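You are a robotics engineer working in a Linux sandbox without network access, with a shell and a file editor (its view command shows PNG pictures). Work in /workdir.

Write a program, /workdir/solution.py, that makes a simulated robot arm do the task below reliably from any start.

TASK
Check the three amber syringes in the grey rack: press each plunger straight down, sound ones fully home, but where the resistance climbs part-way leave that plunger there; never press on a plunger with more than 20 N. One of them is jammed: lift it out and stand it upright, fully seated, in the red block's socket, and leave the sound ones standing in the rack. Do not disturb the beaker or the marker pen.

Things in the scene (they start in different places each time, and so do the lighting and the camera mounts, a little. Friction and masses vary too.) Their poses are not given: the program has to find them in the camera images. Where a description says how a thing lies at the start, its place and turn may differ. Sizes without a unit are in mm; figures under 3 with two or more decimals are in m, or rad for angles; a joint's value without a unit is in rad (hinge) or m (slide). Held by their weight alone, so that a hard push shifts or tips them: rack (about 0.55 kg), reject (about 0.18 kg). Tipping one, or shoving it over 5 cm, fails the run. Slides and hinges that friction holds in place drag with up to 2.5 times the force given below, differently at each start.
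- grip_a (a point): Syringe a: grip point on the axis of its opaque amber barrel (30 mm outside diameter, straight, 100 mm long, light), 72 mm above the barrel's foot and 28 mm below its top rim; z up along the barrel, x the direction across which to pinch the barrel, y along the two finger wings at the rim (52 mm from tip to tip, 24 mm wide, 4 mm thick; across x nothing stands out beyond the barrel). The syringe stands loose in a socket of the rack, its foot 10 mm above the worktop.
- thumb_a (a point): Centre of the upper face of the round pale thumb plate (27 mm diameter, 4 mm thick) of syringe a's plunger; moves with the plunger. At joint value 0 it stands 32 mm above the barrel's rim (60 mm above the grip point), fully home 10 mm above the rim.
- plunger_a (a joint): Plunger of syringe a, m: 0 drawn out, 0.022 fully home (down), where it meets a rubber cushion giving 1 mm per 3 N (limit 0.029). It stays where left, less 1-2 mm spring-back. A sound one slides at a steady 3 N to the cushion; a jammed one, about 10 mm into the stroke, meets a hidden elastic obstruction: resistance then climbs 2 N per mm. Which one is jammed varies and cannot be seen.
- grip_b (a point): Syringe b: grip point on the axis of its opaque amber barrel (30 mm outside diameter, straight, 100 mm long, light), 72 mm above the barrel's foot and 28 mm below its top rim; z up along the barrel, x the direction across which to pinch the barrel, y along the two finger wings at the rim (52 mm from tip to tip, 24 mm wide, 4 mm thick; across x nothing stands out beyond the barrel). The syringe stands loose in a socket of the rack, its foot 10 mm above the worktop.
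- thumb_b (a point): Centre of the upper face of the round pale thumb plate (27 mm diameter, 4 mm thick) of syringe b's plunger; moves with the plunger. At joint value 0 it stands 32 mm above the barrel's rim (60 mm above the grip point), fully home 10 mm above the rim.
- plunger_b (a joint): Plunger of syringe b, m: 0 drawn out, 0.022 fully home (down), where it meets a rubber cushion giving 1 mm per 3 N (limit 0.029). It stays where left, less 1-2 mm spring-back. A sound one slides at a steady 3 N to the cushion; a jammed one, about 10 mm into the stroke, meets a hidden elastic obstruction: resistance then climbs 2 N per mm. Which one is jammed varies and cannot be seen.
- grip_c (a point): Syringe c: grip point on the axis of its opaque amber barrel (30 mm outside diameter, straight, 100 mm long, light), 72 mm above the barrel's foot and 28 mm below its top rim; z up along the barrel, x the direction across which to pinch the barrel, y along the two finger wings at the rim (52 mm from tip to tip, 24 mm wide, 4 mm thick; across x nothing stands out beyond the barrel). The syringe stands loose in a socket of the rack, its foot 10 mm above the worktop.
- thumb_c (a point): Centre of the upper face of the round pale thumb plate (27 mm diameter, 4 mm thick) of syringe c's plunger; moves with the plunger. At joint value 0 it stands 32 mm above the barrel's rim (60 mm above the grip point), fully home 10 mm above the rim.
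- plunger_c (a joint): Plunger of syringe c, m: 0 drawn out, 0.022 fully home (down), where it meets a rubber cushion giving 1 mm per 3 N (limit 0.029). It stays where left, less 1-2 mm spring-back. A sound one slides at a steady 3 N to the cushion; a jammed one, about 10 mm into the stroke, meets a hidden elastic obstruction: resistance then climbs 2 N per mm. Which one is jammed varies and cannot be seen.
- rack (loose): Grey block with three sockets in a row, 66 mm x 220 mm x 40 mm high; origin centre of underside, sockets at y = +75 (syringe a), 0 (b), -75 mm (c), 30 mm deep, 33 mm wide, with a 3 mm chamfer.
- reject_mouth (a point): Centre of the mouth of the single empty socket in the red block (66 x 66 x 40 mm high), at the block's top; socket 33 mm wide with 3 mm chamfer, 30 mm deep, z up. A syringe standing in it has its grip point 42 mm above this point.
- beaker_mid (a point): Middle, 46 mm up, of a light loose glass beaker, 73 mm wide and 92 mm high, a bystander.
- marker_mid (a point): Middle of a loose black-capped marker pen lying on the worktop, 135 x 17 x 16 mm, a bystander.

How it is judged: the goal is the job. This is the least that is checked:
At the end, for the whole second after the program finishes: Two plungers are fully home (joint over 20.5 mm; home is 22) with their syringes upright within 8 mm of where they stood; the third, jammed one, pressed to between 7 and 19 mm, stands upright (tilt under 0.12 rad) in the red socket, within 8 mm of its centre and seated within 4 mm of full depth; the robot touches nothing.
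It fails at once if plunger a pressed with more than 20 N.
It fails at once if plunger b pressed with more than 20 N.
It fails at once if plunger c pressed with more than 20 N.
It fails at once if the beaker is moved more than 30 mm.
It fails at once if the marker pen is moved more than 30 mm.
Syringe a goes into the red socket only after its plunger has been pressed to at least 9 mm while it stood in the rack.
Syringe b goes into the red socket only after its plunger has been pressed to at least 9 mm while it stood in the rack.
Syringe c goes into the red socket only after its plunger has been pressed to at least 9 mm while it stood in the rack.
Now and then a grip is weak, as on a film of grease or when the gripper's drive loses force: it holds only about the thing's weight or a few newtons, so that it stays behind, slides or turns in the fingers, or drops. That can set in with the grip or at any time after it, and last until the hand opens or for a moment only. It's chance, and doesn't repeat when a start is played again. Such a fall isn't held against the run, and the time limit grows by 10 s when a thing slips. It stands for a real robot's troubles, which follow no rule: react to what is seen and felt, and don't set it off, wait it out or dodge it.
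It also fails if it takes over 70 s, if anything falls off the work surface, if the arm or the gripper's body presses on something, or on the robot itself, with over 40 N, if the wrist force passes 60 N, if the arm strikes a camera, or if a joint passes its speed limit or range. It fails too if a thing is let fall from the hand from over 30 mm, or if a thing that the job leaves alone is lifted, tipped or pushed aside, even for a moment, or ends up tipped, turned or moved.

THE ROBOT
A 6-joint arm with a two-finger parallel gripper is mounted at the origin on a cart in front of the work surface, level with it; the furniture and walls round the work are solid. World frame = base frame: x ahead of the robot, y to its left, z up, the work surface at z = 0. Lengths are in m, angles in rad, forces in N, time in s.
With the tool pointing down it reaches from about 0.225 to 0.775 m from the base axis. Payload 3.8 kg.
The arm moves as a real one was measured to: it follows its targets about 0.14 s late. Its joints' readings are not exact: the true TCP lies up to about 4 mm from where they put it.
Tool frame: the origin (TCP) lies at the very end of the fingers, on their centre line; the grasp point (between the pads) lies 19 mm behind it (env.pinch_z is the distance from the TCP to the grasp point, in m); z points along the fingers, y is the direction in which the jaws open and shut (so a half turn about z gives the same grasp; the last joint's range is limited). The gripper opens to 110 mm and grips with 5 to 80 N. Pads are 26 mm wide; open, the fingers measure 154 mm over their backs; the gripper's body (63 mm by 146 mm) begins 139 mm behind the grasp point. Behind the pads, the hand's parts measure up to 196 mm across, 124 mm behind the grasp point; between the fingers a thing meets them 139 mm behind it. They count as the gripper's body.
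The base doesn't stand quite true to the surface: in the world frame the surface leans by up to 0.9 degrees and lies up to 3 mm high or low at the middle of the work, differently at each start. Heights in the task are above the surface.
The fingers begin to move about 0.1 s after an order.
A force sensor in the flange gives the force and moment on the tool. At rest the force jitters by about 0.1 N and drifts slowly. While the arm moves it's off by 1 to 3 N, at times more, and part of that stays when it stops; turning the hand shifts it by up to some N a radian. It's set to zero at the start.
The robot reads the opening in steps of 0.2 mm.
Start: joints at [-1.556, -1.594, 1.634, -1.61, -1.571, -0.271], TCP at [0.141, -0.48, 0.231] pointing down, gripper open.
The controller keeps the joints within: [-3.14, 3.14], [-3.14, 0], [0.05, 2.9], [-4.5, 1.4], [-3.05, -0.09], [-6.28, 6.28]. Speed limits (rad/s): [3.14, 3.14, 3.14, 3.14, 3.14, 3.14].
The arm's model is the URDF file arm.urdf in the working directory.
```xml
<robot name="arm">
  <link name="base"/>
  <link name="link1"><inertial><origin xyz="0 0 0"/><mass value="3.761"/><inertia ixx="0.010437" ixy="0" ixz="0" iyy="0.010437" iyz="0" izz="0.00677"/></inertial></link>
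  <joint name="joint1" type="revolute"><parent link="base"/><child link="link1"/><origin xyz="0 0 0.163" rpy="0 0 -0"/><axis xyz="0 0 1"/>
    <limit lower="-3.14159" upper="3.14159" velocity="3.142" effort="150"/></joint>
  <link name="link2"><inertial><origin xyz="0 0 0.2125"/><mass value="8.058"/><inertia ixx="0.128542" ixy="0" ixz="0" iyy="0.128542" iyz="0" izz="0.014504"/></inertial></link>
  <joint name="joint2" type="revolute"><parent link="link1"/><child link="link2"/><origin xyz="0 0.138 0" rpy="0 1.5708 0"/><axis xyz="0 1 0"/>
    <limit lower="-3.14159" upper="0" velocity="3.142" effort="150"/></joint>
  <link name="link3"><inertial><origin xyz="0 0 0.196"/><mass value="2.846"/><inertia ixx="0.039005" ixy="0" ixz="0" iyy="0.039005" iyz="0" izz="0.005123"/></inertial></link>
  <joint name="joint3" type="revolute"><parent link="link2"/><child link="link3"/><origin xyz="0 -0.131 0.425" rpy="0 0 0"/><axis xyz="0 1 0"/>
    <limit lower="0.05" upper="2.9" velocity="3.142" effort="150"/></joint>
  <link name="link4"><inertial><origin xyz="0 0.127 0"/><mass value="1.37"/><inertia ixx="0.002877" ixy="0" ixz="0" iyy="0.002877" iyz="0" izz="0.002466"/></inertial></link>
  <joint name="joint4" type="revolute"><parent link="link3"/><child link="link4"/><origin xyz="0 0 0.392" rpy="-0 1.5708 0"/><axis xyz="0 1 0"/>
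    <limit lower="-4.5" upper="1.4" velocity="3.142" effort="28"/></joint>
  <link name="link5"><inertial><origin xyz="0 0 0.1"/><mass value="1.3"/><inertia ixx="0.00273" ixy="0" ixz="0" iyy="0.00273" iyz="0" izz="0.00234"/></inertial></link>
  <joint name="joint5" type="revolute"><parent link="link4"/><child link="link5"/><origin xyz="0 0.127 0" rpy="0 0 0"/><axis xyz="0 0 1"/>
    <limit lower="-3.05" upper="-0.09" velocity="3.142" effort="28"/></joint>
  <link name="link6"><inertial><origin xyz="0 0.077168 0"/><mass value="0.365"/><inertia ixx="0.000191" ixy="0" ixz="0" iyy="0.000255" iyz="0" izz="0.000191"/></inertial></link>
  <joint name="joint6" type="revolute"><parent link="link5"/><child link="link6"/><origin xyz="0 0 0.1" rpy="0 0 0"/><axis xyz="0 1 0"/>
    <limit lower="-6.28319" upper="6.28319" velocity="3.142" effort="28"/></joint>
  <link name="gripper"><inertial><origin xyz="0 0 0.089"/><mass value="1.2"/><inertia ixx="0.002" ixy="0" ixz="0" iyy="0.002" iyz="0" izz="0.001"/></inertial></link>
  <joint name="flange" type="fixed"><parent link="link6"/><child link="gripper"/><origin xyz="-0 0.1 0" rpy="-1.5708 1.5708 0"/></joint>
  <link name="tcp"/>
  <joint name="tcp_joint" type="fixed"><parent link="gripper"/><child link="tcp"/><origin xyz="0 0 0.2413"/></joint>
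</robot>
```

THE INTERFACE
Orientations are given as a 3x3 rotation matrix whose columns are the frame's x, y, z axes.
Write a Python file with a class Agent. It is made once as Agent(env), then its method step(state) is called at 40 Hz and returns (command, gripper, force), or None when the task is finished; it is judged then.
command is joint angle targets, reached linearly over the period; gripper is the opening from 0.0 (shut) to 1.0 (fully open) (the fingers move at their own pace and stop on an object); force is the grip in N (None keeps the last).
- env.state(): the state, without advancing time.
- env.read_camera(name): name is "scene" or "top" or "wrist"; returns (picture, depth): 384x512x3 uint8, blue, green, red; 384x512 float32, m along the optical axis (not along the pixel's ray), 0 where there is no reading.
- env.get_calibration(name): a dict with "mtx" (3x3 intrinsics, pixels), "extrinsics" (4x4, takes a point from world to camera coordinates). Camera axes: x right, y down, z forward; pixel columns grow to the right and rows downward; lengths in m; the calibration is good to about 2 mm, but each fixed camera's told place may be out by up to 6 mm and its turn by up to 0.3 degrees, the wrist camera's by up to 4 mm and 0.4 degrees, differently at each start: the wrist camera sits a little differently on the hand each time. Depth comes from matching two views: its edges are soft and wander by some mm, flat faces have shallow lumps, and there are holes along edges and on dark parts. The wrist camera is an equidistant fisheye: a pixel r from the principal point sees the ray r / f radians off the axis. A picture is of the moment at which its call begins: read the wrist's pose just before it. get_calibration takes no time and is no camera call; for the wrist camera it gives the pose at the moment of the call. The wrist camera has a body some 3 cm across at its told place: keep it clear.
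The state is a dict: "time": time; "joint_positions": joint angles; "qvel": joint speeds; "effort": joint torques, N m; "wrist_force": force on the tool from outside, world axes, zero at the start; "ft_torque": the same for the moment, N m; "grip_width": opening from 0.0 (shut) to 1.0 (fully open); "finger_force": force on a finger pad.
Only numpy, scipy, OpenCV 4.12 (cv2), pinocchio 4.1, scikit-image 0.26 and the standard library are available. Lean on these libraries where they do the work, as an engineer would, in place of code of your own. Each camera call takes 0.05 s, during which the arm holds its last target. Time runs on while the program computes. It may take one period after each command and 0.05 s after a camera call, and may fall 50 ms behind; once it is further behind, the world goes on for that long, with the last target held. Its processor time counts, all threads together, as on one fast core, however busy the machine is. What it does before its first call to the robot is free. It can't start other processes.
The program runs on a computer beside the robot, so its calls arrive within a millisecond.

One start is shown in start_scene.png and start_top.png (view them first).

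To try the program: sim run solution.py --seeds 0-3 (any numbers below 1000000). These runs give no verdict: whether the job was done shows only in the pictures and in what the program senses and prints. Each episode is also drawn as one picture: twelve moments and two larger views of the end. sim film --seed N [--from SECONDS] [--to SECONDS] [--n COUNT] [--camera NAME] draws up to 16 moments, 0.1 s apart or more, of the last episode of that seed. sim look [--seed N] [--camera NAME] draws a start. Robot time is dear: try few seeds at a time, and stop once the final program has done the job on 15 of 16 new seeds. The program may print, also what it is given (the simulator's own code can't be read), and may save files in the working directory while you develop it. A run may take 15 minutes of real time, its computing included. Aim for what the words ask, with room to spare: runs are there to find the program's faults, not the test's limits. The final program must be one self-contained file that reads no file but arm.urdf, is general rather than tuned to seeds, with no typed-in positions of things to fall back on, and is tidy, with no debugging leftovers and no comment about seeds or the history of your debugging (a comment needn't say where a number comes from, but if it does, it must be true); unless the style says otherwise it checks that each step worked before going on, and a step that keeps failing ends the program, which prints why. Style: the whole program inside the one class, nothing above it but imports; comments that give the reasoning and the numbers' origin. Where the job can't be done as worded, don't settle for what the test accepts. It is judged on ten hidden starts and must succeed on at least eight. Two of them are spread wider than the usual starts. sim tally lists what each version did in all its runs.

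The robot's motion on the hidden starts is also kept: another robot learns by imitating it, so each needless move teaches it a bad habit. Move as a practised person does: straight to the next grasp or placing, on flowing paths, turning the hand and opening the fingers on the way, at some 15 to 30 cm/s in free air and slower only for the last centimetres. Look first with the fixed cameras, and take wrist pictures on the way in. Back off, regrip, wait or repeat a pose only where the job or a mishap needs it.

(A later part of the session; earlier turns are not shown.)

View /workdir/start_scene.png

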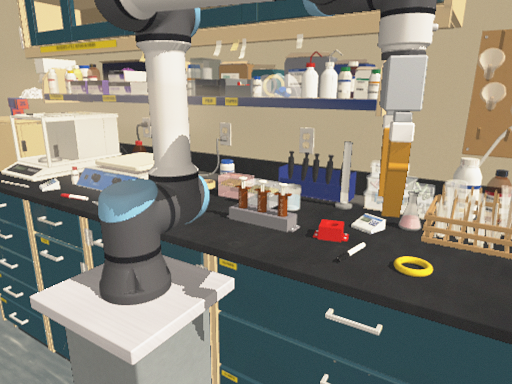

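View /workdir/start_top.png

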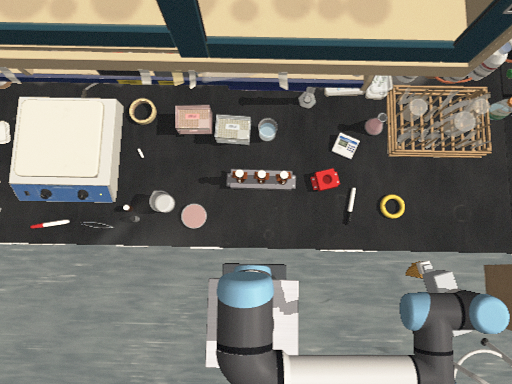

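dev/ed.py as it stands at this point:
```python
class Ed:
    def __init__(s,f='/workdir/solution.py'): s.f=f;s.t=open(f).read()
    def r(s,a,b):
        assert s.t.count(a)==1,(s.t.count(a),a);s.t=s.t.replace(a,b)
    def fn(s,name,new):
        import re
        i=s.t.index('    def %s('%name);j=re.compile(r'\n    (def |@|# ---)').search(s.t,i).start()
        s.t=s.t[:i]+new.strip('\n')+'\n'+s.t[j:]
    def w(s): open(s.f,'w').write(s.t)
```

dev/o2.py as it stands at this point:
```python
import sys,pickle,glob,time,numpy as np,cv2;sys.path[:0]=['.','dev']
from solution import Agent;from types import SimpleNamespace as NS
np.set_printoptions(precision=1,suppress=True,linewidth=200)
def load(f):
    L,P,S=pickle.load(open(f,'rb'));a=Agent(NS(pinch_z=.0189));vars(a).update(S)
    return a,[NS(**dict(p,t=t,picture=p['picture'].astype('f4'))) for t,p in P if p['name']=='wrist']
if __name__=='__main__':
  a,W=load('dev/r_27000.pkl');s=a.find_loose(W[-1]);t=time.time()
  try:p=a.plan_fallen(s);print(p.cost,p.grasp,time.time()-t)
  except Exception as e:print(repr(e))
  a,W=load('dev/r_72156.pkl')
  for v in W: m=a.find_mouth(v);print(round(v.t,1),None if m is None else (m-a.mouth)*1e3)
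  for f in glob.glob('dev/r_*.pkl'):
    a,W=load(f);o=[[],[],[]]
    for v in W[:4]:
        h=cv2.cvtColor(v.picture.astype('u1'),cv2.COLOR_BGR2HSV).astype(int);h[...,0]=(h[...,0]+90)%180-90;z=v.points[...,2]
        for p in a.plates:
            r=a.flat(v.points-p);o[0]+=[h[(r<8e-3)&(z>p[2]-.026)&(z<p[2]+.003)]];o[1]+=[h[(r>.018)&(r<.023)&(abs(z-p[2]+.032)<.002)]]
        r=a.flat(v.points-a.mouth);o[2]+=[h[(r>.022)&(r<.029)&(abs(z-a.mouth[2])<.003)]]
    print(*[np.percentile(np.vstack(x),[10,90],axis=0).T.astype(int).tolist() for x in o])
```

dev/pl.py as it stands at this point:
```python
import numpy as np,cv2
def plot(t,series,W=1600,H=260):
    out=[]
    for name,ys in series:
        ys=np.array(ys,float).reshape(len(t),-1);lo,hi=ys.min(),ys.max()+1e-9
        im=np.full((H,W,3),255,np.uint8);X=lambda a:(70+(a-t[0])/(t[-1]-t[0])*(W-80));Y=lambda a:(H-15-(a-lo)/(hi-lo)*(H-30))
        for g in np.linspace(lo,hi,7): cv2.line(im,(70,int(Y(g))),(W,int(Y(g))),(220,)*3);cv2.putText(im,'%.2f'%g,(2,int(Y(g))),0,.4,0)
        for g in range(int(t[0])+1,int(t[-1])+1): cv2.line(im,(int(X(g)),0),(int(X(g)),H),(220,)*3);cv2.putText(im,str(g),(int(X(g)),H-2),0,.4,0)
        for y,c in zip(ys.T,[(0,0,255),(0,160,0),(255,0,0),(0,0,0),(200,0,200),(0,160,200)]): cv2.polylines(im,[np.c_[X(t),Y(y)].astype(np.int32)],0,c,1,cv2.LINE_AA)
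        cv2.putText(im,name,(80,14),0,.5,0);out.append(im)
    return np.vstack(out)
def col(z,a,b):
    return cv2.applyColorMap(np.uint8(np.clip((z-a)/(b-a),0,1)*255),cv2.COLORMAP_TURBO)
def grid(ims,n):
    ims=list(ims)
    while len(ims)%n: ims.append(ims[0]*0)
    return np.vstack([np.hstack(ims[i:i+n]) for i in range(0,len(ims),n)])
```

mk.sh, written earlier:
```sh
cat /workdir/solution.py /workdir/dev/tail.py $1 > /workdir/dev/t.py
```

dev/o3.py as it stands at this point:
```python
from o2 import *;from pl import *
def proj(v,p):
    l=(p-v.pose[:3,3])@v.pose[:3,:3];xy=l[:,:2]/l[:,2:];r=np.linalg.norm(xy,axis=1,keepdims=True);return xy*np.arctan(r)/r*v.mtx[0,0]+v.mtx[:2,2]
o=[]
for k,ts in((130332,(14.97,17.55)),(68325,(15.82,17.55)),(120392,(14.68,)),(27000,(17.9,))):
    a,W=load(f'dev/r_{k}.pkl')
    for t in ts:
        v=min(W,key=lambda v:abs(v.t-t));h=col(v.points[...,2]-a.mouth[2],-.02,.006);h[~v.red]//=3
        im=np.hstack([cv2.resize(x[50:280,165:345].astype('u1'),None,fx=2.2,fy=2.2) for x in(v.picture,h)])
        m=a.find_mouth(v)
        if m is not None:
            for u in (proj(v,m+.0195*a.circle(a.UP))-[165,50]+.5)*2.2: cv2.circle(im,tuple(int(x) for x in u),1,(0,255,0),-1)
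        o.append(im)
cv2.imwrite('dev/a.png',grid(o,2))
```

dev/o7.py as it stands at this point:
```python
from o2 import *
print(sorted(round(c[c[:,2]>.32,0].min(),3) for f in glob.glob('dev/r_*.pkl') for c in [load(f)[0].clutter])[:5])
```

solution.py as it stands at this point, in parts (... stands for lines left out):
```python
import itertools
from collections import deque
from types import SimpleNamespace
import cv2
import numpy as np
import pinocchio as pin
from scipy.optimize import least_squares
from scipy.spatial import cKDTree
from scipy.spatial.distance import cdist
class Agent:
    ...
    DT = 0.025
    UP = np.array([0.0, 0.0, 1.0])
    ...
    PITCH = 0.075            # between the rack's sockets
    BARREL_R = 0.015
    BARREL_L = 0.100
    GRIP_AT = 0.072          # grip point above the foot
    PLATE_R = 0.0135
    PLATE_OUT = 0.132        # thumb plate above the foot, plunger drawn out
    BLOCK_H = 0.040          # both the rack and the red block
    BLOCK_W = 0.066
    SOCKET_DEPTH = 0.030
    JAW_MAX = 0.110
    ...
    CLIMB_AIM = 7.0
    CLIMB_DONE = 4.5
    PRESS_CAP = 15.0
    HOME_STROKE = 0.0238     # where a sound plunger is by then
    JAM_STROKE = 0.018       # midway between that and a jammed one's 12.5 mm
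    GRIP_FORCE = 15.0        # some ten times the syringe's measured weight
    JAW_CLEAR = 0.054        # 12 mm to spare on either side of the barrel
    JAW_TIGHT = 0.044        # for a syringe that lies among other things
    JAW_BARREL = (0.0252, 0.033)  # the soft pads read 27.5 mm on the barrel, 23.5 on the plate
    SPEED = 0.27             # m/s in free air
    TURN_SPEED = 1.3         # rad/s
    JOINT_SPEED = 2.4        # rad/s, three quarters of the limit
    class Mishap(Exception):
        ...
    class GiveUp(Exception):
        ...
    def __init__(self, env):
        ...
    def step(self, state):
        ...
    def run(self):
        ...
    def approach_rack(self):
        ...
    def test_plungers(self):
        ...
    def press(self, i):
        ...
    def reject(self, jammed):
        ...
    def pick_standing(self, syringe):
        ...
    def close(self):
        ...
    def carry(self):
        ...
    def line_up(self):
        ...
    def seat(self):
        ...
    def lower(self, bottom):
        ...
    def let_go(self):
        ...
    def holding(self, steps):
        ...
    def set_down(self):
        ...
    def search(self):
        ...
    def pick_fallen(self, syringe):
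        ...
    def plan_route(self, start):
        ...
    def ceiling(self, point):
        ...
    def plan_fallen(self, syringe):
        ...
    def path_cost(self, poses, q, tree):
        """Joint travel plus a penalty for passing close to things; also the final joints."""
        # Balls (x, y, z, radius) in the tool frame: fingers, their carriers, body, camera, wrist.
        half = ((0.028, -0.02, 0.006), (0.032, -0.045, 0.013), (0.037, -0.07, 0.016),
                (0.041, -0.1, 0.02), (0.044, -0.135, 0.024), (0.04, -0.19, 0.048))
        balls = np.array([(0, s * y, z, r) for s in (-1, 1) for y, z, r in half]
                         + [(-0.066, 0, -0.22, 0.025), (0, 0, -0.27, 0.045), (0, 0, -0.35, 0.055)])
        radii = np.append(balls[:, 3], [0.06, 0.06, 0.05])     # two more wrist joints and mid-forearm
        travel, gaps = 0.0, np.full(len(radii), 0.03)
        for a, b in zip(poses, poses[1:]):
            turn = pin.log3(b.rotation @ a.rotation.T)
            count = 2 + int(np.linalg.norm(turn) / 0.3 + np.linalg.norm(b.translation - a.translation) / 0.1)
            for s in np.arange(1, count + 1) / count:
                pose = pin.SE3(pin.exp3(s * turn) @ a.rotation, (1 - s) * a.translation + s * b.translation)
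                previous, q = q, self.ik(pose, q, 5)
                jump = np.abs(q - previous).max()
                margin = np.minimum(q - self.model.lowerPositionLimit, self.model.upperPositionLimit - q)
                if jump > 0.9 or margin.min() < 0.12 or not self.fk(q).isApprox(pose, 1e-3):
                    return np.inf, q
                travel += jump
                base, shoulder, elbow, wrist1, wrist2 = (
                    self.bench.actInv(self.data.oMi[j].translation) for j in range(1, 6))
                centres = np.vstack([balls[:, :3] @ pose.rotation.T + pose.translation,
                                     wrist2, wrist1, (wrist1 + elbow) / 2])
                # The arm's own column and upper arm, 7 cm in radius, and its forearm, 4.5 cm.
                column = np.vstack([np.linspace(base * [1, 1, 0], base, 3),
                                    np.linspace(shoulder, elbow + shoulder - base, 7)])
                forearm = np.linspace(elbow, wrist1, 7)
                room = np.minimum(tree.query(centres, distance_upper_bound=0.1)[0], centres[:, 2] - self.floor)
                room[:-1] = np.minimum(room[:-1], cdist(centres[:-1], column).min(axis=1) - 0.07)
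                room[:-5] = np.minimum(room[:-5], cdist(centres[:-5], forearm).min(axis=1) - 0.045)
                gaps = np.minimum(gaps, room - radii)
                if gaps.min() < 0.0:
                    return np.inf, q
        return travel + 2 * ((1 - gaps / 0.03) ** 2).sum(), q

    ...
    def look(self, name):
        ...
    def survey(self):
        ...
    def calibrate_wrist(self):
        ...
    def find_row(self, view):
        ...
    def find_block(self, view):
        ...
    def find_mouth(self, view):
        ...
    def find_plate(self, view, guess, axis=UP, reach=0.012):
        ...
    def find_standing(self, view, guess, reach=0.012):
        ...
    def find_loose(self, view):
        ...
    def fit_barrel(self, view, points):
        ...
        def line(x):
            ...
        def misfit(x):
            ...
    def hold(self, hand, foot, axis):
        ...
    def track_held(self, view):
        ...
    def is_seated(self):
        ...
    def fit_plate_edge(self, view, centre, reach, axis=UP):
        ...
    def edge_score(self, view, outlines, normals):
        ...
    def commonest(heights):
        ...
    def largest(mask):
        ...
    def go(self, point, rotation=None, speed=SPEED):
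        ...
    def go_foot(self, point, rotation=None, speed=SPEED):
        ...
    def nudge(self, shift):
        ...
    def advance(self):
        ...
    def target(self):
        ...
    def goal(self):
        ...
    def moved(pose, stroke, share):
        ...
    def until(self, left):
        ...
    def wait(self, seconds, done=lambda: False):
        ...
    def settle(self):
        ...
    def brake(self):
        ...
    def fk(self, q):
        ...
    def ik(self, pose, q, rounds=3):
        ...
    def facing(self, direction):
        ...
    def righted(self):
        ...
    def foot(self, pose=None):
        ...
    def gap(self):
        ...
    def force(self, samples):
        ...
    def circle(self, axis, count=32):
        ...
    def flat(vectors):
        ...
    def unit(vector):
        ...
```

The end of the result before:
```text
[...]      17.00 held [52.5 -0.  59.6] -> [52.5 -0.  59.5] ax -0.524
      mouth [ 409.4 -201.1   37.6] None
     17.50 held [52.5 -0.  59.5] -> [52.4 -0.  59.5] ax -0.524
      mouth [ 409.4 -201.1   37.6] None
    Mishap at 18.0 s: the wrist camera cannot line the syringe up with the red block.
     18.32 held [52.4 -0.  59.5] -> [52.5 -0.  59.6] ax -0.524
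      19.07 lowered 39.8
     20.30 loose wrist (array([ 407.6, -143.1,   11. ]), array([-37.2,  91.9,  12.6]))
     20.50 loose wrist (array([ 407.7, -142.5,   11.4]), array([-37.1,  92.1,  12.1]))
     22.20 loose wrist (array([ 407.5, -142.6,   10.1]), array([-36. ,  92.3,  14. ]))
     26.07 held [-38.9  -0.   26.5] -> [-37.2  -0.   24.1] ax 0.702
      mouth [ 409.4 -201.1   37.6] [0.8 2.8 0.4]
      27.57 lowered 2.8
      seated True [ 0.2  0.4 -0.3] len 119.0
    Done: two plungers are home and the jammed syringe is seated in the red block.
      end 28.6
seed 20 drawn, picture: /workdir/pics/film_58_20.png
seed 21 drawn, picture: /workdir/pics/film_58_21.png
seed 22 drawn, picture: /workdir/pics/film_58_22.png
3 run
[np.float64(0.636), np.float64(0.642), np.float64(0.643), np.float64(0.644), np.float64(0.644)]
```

```bash
cd /workdir/dev; python3 - <<'E'
from ed import Ed
e=Ed()
e.fn('is_seated','''
    def is_seated(self):
        """Is the syringe's head over the socket, at the height that means full depth?"""
        view = self.look("wrist")
        bottom = self.mouth - self.SOCKET_DEPTH * self.UP
        if view.hand.rotation[2, 2] < -0.8:
            plate = self.find_plate(view, bottom + self.length * self.UP)
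            return (plate is not None and self.flat(plate - bottom) < 0.012
                    and plate[2] - bottom[2] - self.length < 0.0035)
        # A slanted hand sees little of the thumb plate, but it sees the barrel's side.
        offsets = view.points[view.amber] - bottom
        heights = offsets[(self.flat(offsets) < self.BARREL_R + 0.008) & (offsets[:, 2] > 0.08), 2]
        return len(heights) > 100 and abs(np.percentile(heights, 97) - self.BARREL_L) < 0.0035
''')
e.r("""                    self.go([*self.goal().translation[:2], min(spot[2], self.ceiling(self.hand.translation))])
                    yield from self.until(0.15)
                    self.go(spot, self.facing(self.hand.rotation[:, 0]))
""","""                    overhead = pin.SE3(self.facing(self.hand.rotation[:, 0]), spot)
                    self.go(self.plan_rise(overhead))
                    yield from self.until(0.15)
                    self.go(spot, overhead.rotation)
""")
e.r('''    def plan_fallen(''','''    def plan_rise(self, overhead):
        """Where to rise to before moving to this downward pose."""
        pose = self.goal()
        point = np.array([*pose.translation[:2], min(overhead.translation[2], self.ceiling(pose.translation))])
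        if pose.rotation[2, 2] < -0.95:
            return point
        # Righting a slanted hand swings the wrist up; near the shelves it must first come away from them.
        tree = cKDTree(self.clutter)
        for back in (0.0, 0.05, 0.1):
            via = point - [back, 0.0, 0.0]
            if self.path_cost([pose, pin.SE3(pose.rotation, via), overhead], self.q, tree)[0] < np.inf:
                return via
        raise self.GiveUp("there is no room to right the hand and look for the syringe")

    def plan_fallen(''')
e.r("""                cost = cost_in + self.path_cost([lifted, over, seated], q, tree)[0]
""","""                away = pin.SE3(upright, seated.translation - self.RETREAT * upright[:, 2])
                cost = cost_in + self.path_cost([lifted, over, seated, away], q, tree)[0]
""")
e.r("np.arange(0.085, 0.0, -0.01)","np.arange(self.RETREAT, 0.0, -0.01)")
e.r("    SPEED = 0.27 ","    RETREAT = 0.085          # leaves the fingertips some 2 cm above the thumb plate\n    SPEED = 0.27 ")
e.r('''error cancels."""
        for _ in range(4):''','''error cancels."""
        for stand_off in (0.055, 0.055, 0.09, 0.09):''')
e.r("0.055 * self.goal().rotation[:, 0]","stand_off * self.goal().rotation[:, 0]")
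e.w()
E
sh mk.sh f5.py; cd ..; sim run dev/t.py --seeds 20,21,23,24 | grep -v 'Plunger\|seen-depth\|loose\|drawn'
```

```text
seed 20: ran (24.35 s)
  peaks (forces smoothed over 0.04 s; joint_speed as a share of its limit): {'wrist_N': 16.77, 'joint_speed': 0.76}
  printed:
    key 189823
    The resistance climbed at [23.8 11.6 22.6] mm.
      route [481.   25.3   7.2] 2 0.078 shiftz -3.6
     11.15 held [ 0.   0.  53.1] -> [-0.1 -0.  52.5] ax -0.000
    INJECT 11.8
    Mishap at 12.1 s: the barrel slid out of the fingers.
     20.50 held [-51.7   0.   18.4] -> [-50.6  -0.   17.4] ax 0.940
      mouth [ 415.9 -256.1   36.4] [6.  5.3 0.6]
      22.02 lowered 2.6
      seated True None len 119.5
    Done: two plungers are home and the jammed syringe is seated in the red block.
      end 23.0
seed 21: ran (25.0 s, 0.12 s of it while the program computed)
  peaks (forces smoothed over 0.04 s; joint_speed as a share of its limit): {'wrist_N': 12.79, 'joint_speed': 0.53}
  printed:
    key 250848
    The resistance climbed at [23.8 23.7 12.5] mm.
      route [542.6 116.9   0.9] 2 0.068 shiftz -9.2
     11.43 held [ 0.  -0.  53.1] -> [ 0.3 -0.  52.8] ax -0.000
    INJECT 12.075
    Mishap at 12.3 s: the barrel slid out of the fingers.
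     21.12 held [-51.7  -0.   10.8] -> [-53.3  -0.   10.2] ax 0.941
      mouth [ 390.3 -267.6   30.8] [-3.3  0.3  4. ]
      22.65 lowered 1.8
      seated True None len 119.2
    Done: two plungers are home and the jammed syringe is seated in the red block.
      end 23.6
seed 23: ran (25.3 s, 0.07 s of it while the program computed)
  peaks (forces smoothed over 0.04 s; joint_speed as a share of its limit): {'wrist_N': 12.76, 'joint_speed': 0.54}
  printed:
    key 407156
    The resistance climbed at [12.  23.7 23.8] mm.
      route [490.7  -8.7   9.2] 1 0.064 shiftz -1.1
     11.70 held [-0.   0.  53.1] -> [-0.5  0.  52.9] ax 0.000
    INJECT 12.35
    Mishap at 12.6 s: the barrel slid out of the fingers.
     21.43 held [-46.1  -0.   28.9] -> [-43.3  -0.   27.1] ax 0.834
      mouth [ 471.4 -253.6   38.9] [ 3.8 -5.9  2.4]
      22.98 lowered 2.2
      seated True [ 5.2  4.9 -0. ] len 119.2
    Done: two plungers are home and the jammed syringe is seated in the red block.
      end 23.9
seed 24: ran (15.9 s)
  peaks (forces smoothed over 0.04 s; joint_speed as a share of its limit): {'wrist_N': 11.48, 'joint_speed': 0.34}
  printed:
    key 122654
    The resistance climbed at [23.8 12.4 23.7] mm.
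      route [452.   28.5  16.5] 2 0.071 shiftz 5.9
     11.12 held [-0.   0.  53.1] -> [ 0.1 -0.  52.9] ax -0.000
    INJECT 11.775
    Mishap at 12.1 s: the barrel slid out of the fingers.
    Stopped: the fallen syringe lies where the hand cannot safely take it.
      end 14.6
4 run
```

```bash
cd /workdir; sed -i 's/if jump > 0.9 or/if jump > 0.55 or/' solution.py; cp $(ls -t pics/film_*_24.png|head -1) dev/a.png; cat > dev/o8.py <<'E'
from o2 import *
for k in (122654,189823,250848,407156):
    a,W=load(f'dev/r_{k}.pkl');L=pickle.load(open(f'dev/r_{k}.pkl','rb'))[0]
    v=[v for v in W if 13<v.t<16.2 and a.find_loose(v)][-1];s=a.find_loose(v);a.origin=v.hand;a.q=min(L,key=lambda l:abs(l['time']-v.t))['joint_positions']
    try:r=a.plan_fallen(s).cost
    except Exception as e:r=repr(e)
    print(k,s.foot*1e3,s.axis*100,r)
R=[]
for f in glob.glob('dev/r_*.pkl'):
    a,W=load(f)
    for p in a.sound:
        s=a.find_standing(W[2],p-[0,0,.023])
        if s: R.append([132-s.length*1e3,a.flat(s.foot-p)*1e3])
print(len(R),np.percentile(R,[0,10,50,100],axis=0))
E
python3 dev/o8.py
```

View /workdir/dev/a.png

```text
122654 [547.5 -85.2  21.7] [ 89.6 -44.4   0. ] GiveUp('the fallen syringe lies where the hand cannot safely take it')
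189823 [566.1 -71.7  11.3] [ 71.4 -70.    0.7] 12.237714004987836
250848 [428.7  53.6   3.8] [-99.5  -9.6   0.9] 10.345440753077437
407156 [ 506.  -152.6   13. ] [ 73.4 -68.   -0.6] 12.199428871613659
Traceback (most recent call last):
  File "/workdir/dev/o8.py", line 12, in <module>
    s=a.find_standing(W[2],p-[0,0,.023])
  File "/workdir/solution.py", line 750, in find_standing
    offsets = view.points[view.coloured] - plate     # in bright light the wings look yellowish
                          ^^^^^^^^^^^^^
AttributeError: 'types.SimpleNamespace' object has no attribute 'coloured'
```

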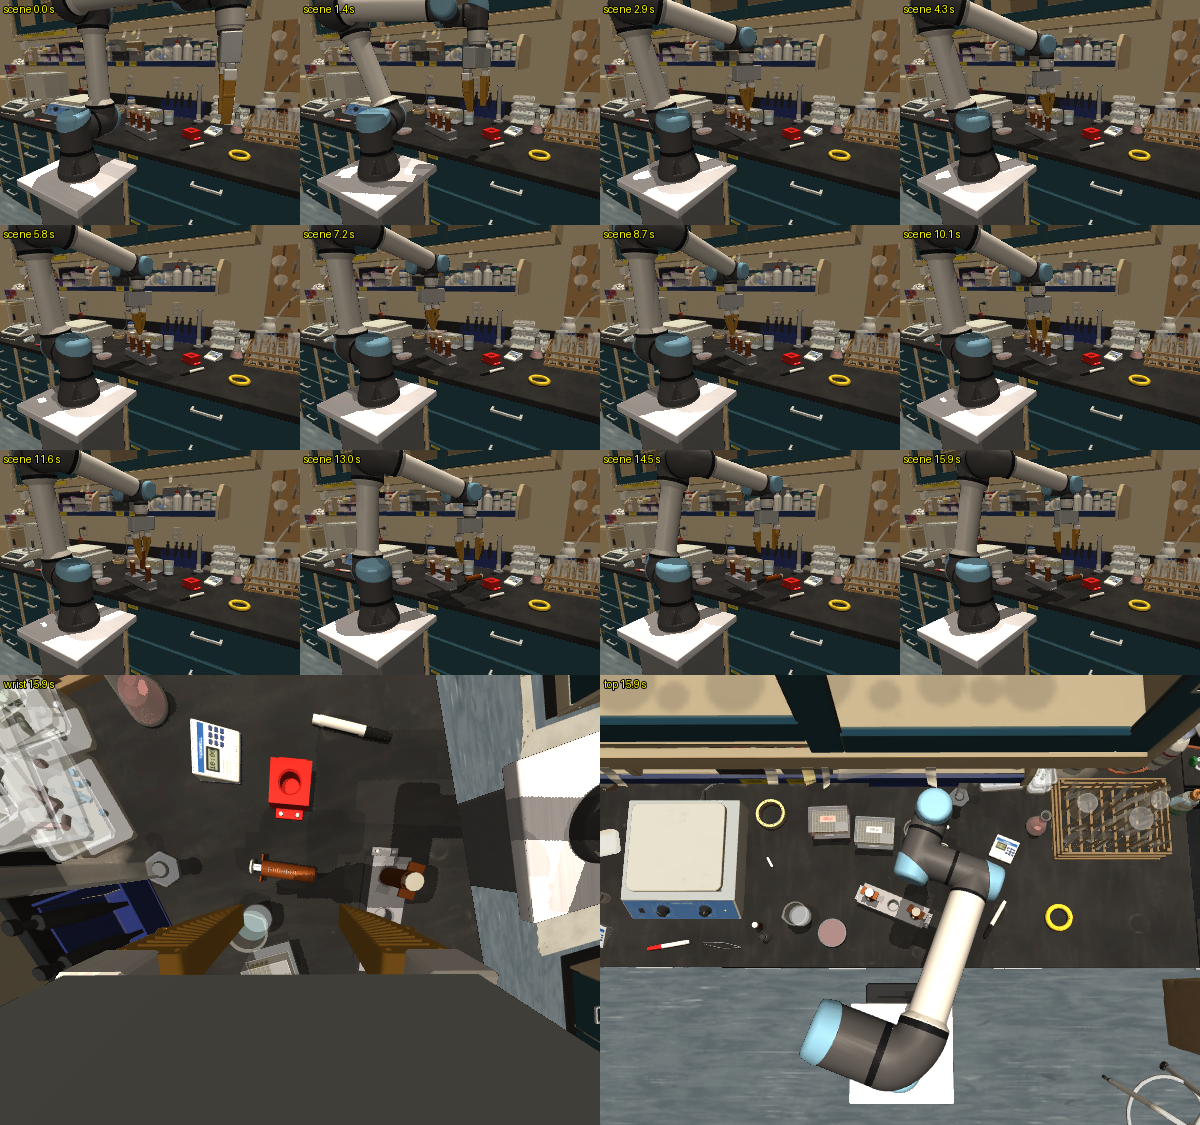

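```bash
cd /workdir/dev; python3 - <<'E'
from ed import Ed
e=Ed()
e.r('''        plan = self.plan_fallen(syringe)
        self.jaw = self.JAW_TIGHT
''','''        plan = self.plan_fallen(syringe)
        if plan is None:
            # No room for a slanted hand: first lay it down where there is.
            yield from self.fetch_lying(syringe, self.plan_shift(syringe))
            lying = self.floor + self.BARREL_R
            self.go_foot([*self.foot(self.goal())[:2], lying + 0.015], speed=0.15)
            yield from self.holding(self.until(0.1))
            yield from self.holding(self.lower(lying))
            yield from self.let_go()
            syringe = yield from self.search()
            plan = self.plan_fallen(syringe) if syringe.axis[2] <= 0.9 else None
            if plan is None:
                raise self.GiveUp("there is no room to swing the fallen syringe upright")
        yield from self.fetch_lying(syringe, plan)
        self.go_foot(self.mouth + 0.03 * self.UP, speed=0.15)
        yield from self.holding(self.until(0.25))      # from lower down the block's top is seen edge-on
        yield from self.line_up()

    def fetch_lying(self, syringe, plan):
        """Grasp a lying syringe as planned and bring it over its destination."""
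        self.jaw = self.JAW_TIGHT
''')
e.r('''        yield from self.holding(self.until(0.3))
        self.go_foot(self.mouth + 0.03 * self.UP, speed=0.15)
        yield from self.holding(self.until(0.25))      # from lower down the block's top is seen edge-on
        yield from self.line_up()
''','''        yield from self.holding(self.until(0.3))
''')
e.r('''        if best is None:
            raise self.GiveUp("the fallen syringe lies where the hand cannot safely take it")
        return best
''','''        return best

    def plan_shift(self, syringe):
        """With the hand straight down, move a lying syringe to open bench, head away from the wall."""
        tree = cKDTree(self.clutter)
        rotation = self.facing(syringe.axis)
        middle = syringe.foot + 0.055 * syringe.axis
        tips = max(syringe.floor + 0.003, middle[2] - self.env.pinch_z)
        safe = min(self.floor + 0.16, self.ceiling(middle))

        def pose(rotation, point, height):
            return pin.SE3(rotation, np.array([*point[:2], height]))

        grasp, near, above = (pose(rotation, middle, height) for height in (tips, tips + 0.045, safe))
        cost_in, q = self.path_cost([self.goal(), above, near, grasp, above], self.q, tree)
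        best = None
        for back, aside, angle in itertools.product((0.05, 0.1, 0.15, 0.2), np.linspace(-0.15, 0.15, 7),
                                                    np.radians([-135, -90, -45, 0, 45, 90, 135])):
            turn = pin.exp3(angle * self.UP)
            spot = np.array([middle[0] - back, middle[1] + aside, self.floor + self.BARREL_R])
            axis = turn @ syringe.axis
            room = tree.query(spot + np.outer(np.linspace(-0.05, 0.06, 5), axis))[0].min()
            if axis[0] > 0.1 or spot[0] < 0.38 or room < 0.04:     # the bench ends near x = 0.26
                continue
            over = pose(turn @ rotation, spot, safe)
            cost = cost_in + self.path_cost([above, over, pose(over.rotation, spot, tips)], q, tree)[0]
            cost -= 30 * min(room, 0.08)
            if cost < (best.cost if best else np.inf):
                best = SimpleNamespace(cost=cost, above=above, near=near, grasp=grasp, lifted=above, over=over)
        if best is None:
            raise self.GiveUp("the fallen syringe lies where the hand cannot safely take it")
        return best
''')
e.r('''its bearing at the block.
''','''its bearing at the block, or return None.
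''')
e.w()
E
sh mk.sh f5.py; cd ..; sim run dev/t.py --seeds 24 | grep -v 'Plunger\|seen-depth\|drawn'; sh dev/mk.sh dev/f3.py;  sim run dev/t.py --seeds 18 | grep -v 'Plunger\|seen-depth\|drawn'
```

```text
seed 24: ran (35.81 s, 0.13 s of it while the program computed)
  peaks (forces smoothed over 0.04 s; joint_speed as a share of its limit): {'wrist_N': 13.94, 'joint_speed': 0.58}
  printed:
    key 122654
    The resistance climbed at [23.8 12.4 23.7] mm.
      route [452.   28.5  16.5] 2 0.071 shiftz 5.9
     11.12 held [-0.   0.  53.1] -> [ 0.1 -0.  52.9] ax -0.000
    INJECT 11.775
    Mishap at 12.1 s: the barrel slid out of the fingers.
     12.75 loose wrist None
     12.75 loose top None
     12.75 loose scene (array([ 590.3, -103.3,   20.4]), array([  0.,   0., 100.]))
     14.03 loose wrist (array([548.7, -85.2,  21.9]), array([ 89.2, -45.2,  -0.4]))
     14.22 loose wrist (array([547.5, -85.2,  21.7]), array([ 89.6, -44.4,   0. ]))
     16.18 loose wrist (array([546.2, -84.4,  21.8]), array([ 89.3, -45.1,   0. ]))
      21.18 lowered -0.1
     22.43 loose wrist (array([572.8,  41.6,  20.9]), array([-45.2, -89.2,   0.6]))
     22.62 loose wrist (array([572.5,  40. ,  20.8]), array([-45.6, -89. ,   0.8]))
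     26.33 loose wrist (array([572.8,  42. ,  20.5]), array([-44.4, -89.6,   0.1]))
     30.06 held [-38.9  -0.   35.1] -> [-39.3   0.   34.7] ax 0.709
      mouth [ 539.7 -236.7   45.9] [-1.2 -4.4  2.5]
      30.88 lowered 25.5
     31.33 held [-39.3   0.   34.7] -> [-36.2   0.   31.4] ax 0.712
    The barrel caught on the socket's edge.
     31.86 held [-36.2   0.   31.4] -> [-40.1   0.   35.5] ax 0.709
      mouth [ 538.5 -241.1   48.4] [ 0.3 -0.2  0.4]
      33.46 lowered 0.4
      seated True [-0.5 -0.4  0.3] len 119.0
    Done: two plungers are home and the jammed syringe is seated in the red block.
      end 34.5
1 run
seed 18: ran (14.77 s)
  peaks (forces smoothed over 0.04 s; joint_speed as a share of its limit): {'wrist_N': 13.41, 'joint_speed': 0.3}
  printed:
    key 141669
    The resistance climbed at [23.6 11.9 23.8] mm.
      route [463.7  33.2  14.6] 2 0.069 shiftz 4.5
     11.62 held [ 0.  -0.  53.1] -> [ 0.5  0.  53.3] ax -0.000
    INJECT 0.06 11.875
    Mishap at 12.2 s: the barrel slid out of the fingers.
     12.50 loose wrist (array([522.1,   9.4,  11.4]), array([45. , -3.9, 89.2]))
     12.70 loose wrist (array([539. ,   5.7,  19.4]), array([ 98.5, -12.2,  11.9]))
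     12.90 loose wrist (array([532.6, -11.7,  19.5]), array([100. ,  -1.2,   0.5]))
     13.10 loose wrist (array([532.2, -11.5,  19.3]), array([100. ,  -1.5,   0.7]))
    Stopped: the fallen syringe lies where the hand cannot safely take it.
      end 13.5
1 run
```

```bash
cd /workdir; sed -i 's/itertools.product((0.05, 0.1, 0.15, 0.2), np.linspace(-0.15, 0.15, 7),/itertools.product(np.linspace(0.02, 0.22, 6), np.linspace(-0.25, 0.25, 11),/' solution.py; sh dev/mk.sh dev/f3.py;  sim run dev/t.py --seeds 18 | grep -v 'Plunger\|seen-depth\|drawn\|loose'; sed -i 's/^for k in (.*/for k in ():/; s/    for p in a.sound:/    for p in a.sound*hasattr(W[2],"coloured"):/' dev/o8.py; python3 dev/o8.py
```

```text
seed 18: ran (35.41 s, 0.28 s of it while the program computed)
  peaks (forces smoothed over 0.04 s; joint_speed as a share of its limit): {'wrist_N': 14.21, 'joint_speed': 0.43}
  printed:
    key 141669
    The resistance climbed at [23.6 11.9 23.8] mm.
      route [463.7  33.2  14.6] 2 0.069 shiftz 4.5
     11.62 held [ 0.  -0.  53.1] -> [ 0.5  0.  53.3] ax -0.000
    INJECT 0.06 11.875
    Mishap at 12.2 s: the barrel slid out of the fingers.
    Mishap at 16.7 s: the barrel slid out of the fingers.
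      24.46 lowered -0.8
     31.58 held [-38.9   0.   35.2] -> [-35.4  -0.   35.2] ax 0.712
      mouth [ 571.7 -158.5   44.5] [-1.  -3.2  1.9]
      33.06 lowered 3.3
      seated True [ 0.   0.8 -0.4] len 118.8
    Done: two plungers are home and the jammed syringe is seated in the red block.
      end 34.1
1 run
33 [[23.3  0.1]
 [23.5  0.3]
 [24.1  1.2]
 [24.7  3.8]]
```

```bash
cd /workdir; sim run solution.py --seeds 5000-5007 > dev/fin.txt; sim run solution.py --seeds 5008-5015 >> dev/fin.txt; grep -v 'Plunger\|drawn\|printed' dev/fin.txt | sed 's/peaks.*limit)://'; grep -o 'left at [0-9.]*' dev/fin.txt | sort -k3 -n | tail -1; python3 - <<'E'
import cv2,glob,numpy as np,sys;sys.path.insert(0,'dev');from pl import grid
o=[]
for s in range(5000,5016):
    im=cv2.imread(glob.glob(f'pics/film_*_{s}.png')[0]);a=np.hstack([im[760:1000,200:400],cv2.resize(im[540:630,100:230],(347,240),interpolation=cv2.INTER_CUBIC),im[760:1000,760:1040]]);cv2.putText(a,str(s),(3,18),0,.6,(0,255,255),2);o.append(a)
cv2.imwrite('dev/a.png',grid(o,2))
E
```

View /workdir/dev/a.png

```text
seed 5000: ran (16.32 s)
   {'wrist_N': 15.43, 'joint_speed': 0.32}
    The resistance climbed at [23.8 12.6 23.3] mm.
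    Done: two plungers are home and the jammed syringe is seated in the red block.
seed 5001: ran (18.1 s)
   {'wrist_N': 12.27, 'joint_speed': 0.26}
    The resistance climbed at [11.9 23.8 23.6] mm.
    Done: two plungers are home and the jammed syringe is seated in the red block.
seed 5002: ran (16.72 s)
   {'wrist_N': 12.44, 'joint_speed': 0.31}
    The resistance climbed at [11.8 23.8 23.4] mm.
    Done: two plungers are home and the jammed syringe is seated in the red block.
seed 5003: ran (16.6 s)
   {'wrist_N': 15.65, 'joint_speed': 0.21}
    The resistance climbed at [23.6 23.8 12.4] mm.
    Done: two plungers are home and the jammed syringe is seated in the red block.
seed 5004: ran (16.8 s)
   {'wrist_N': 11.68, 'joint_speed': 0.28}
    The resistance climbed at [11.7 23.6 23.8] mm.
    Done: two plungers are home and the jammed syringe is seated in the red block.
seed 5005: ran (16.2 s)
   {'wrist_N': 16.64, 'joint_speed': 0.24}
    The resistance climbed at [12.1 23.7 23.8] mm.
    Done: two plungers are home and the jammed syringe is seated in the red block.
seed 5006: ran (16.4 s)
   {'wrist_N': 13.43, 'joint_speed': 0.21}
    The resistance climbed at [11.5 23.4 23.8] mm.
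    Done: two plungers are home and the jammed syringe is seated in the red block.
seed 5007: ran (16.72 s)
   {'wrist_N': 13.33, 'joint_speed': 0.3}
    The resistance climbed at [23.2 11.8 23.8] mm.
    Done: two plungers are home and the jammed syringe is seated in the red block.
8 run
seed 5008: ran (16.0 s)
   {'wrist_N': 16.21, 'joint_speed': 0.23}
    The resistance climbed at [23.8 23.4 12. ] mm.
    Done: two plungers are home and the jammed syringe is seated in the red block.
seed 5009: ran (16.9 s)
   {'wrist_N': 12.28, 'joint_speed': 0.31}
    The resistance climbed at [12.7 23.8 23.3] mm.
    Done: two plungers are home and the jammed syringe is seated in the red block.
seed 5010: ran (17.17 s)
   {'wrist_N': 14.3, 'joint_speed': 0.27}
    The resistance climbed at [23.8 11.7 22.8] mm.
    Done: two plungers are home and the jammed syringe is seated in the red block.
seed 5011: ran (17.45 s)
   {'wrist_N': 12.81, 'joint_speed': 0.26}
    The resistance climbed at [23.8 11.9 23.2] mm.
    Done: two plungers are home and the jammed syringe is seated in the red block.
seed 5012: ran (17.37 s)
   {'wrist_N': 15.15, 'joint_speed': 0.3}
    The resistance climbed at [12.6 23.8 23.4] mm.
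    Done: two plungers are home and the jammed syringe is seated in the red block.
seed 5013: ran (16.27 s)
   {'wrist_N': 16.23, 'joint_speed': 0.31}
    The resistance climbed at [12.5 23.8 23.3] mm.
    Done: two plungers are home and the jammed syringe is seated in the red block.
seed 5014: ran (18.17 s)
   {'wrist_N': 15.74, 'joint_speed': 0.31}
    The resistance climbed at [23.8 23.6 11.9] mm.
    The barrel caught on the socket's edge.
    Done: two plungers are home and the jammed syringe is seated in the red block.
seed 5015: ran (17.8 s)
   {'wrist_N': 17.64, 'joint_speed': 0.21}
    The resistance climbed at [23.8 23.6 12.2] mm.
    The barrel caught on the socket's edge.
    Done: two plungers are home and the jammed syringe is seated in the red block.
8 run
left at 12.7
```

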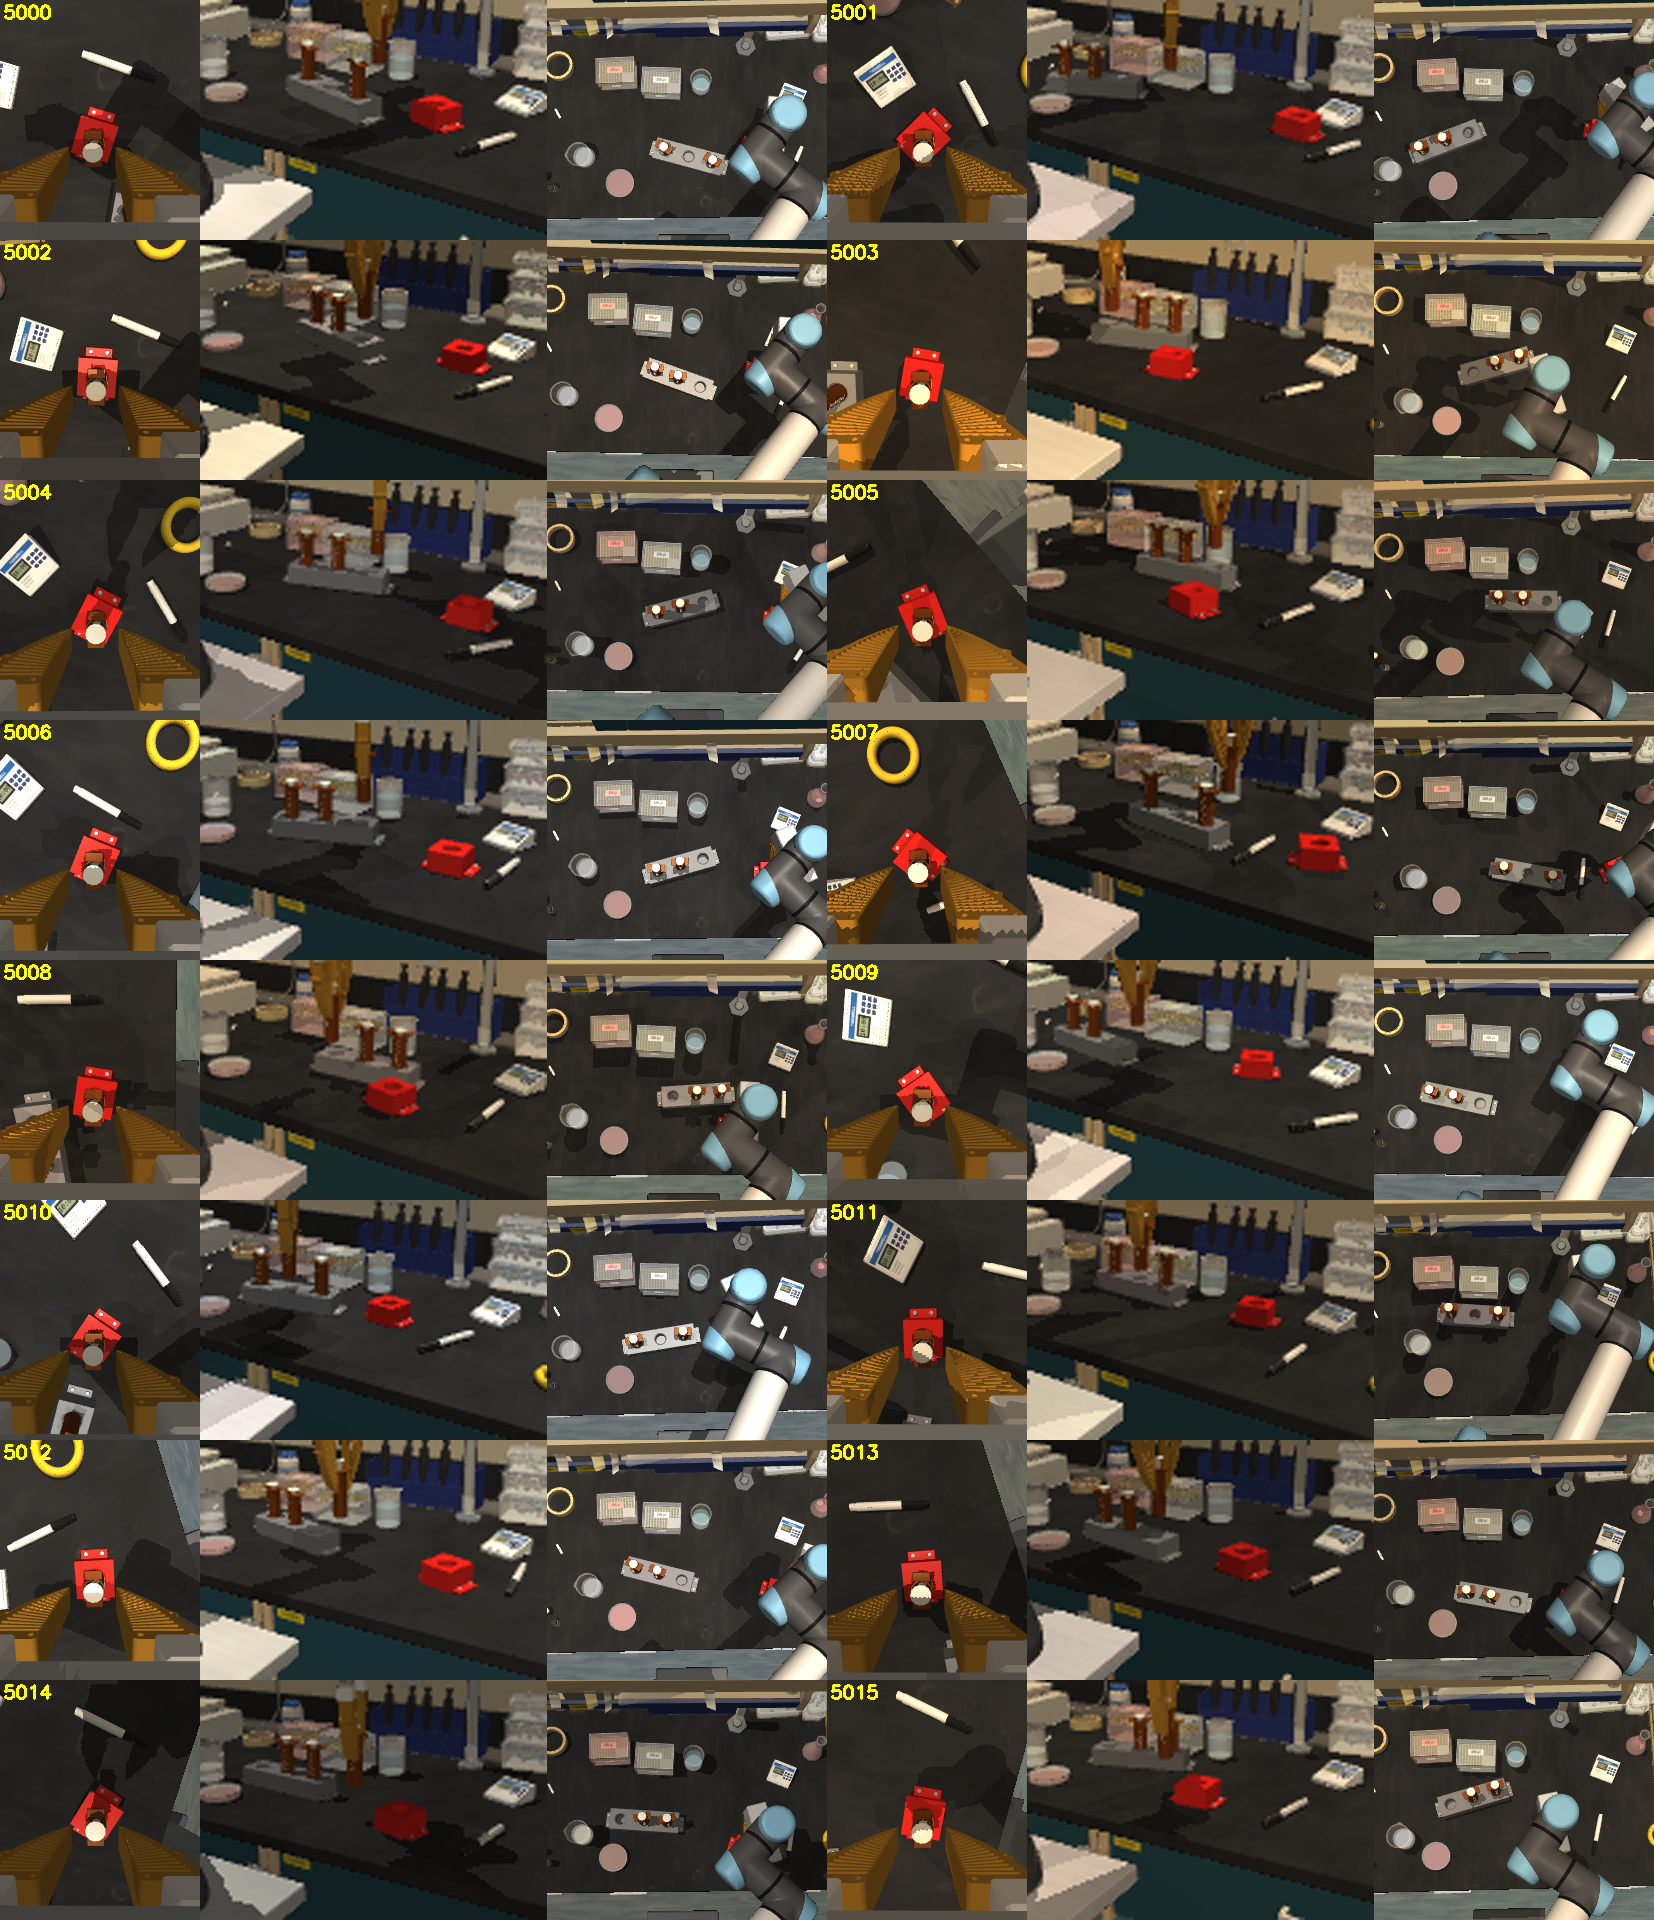

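```bash
cd /workdir; grep -n -i 'seed\|dbg\|debug\|pickle\|open(' solution.py; wc -l solution.py; sim tally | tail -30; rm -rf dev/*.pkl __pycache__
```

```text
1073 solution.py
versions 1-6: 31 runs
version 7, dev/t.py: 2 runs, on seeds 8-9; peak wrist force 15 N, highest fall 41 mm, largest shift of a thing to be left alone 298 mm
version 8, dev/t.py: 7 runs, on seeds 12-18; peak wrist force 27 N, highest fall 24 mm, largest shift of a thing to be left alone 343 mm
version 9, dev/t.py: 4 runs, on seeds 13,15,17-18; peak wrist force 28 N, highest fall 37 mm, largest shift of a thing to be left alone 343 mm
version 10, dev/t.py: 1 runs, on seeds 15; peak wrist force 15 N, highest fall 38 mm, largest shift of a thing to be left alone 343 mm
version 11, dev/t.py: 2 runs, on seeds 0,2; peak wrist force 16 N, highest fall 3 mm, largest shift of a thing to be left alone 337 mm
version 12, dev/t.py: 8 runs, on seeds 100-107; peak wrist force 16 N, highest fall 1 mm, largest shift of a thing to be left alone 412 mm
version 13, dev/t.py: 3 runs, on seeds 20-22; peak wrist force 27 N, highest fall 50 mm, largest shift of a thing to be left alone 421 mm
version 14, dev/t.py: 4 runs, on seeds 20-21,23-24; peak wrist force 17 N, highest fall 58 mm, largest shift of a thing to be left alone 418 mm
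version 15, dev/t.py: 1 runs, on seeds 24; peak wrist force 14 N, highest fall 58 mm, largest shift of a thing to be left alone 282 mm
version 16, dev/t.py: 1 runs, on seeds 18; peak wrist force 13 N, highest fall 24 mm, largest shift of a thing to be left alone 112 mm
version 17, dev/t.py: 1 runs, on seeds 18; peak wrist force 14 N, highest fall 24 mm, largest shift of a thing to be left alone 224 mm
version 18, solution.py as it stands: 16 runs, on seeds 5000-5015; peak wrist force 18 N, highest fall 1 mm, largest shift of a thing to be left alone 421 mm
```

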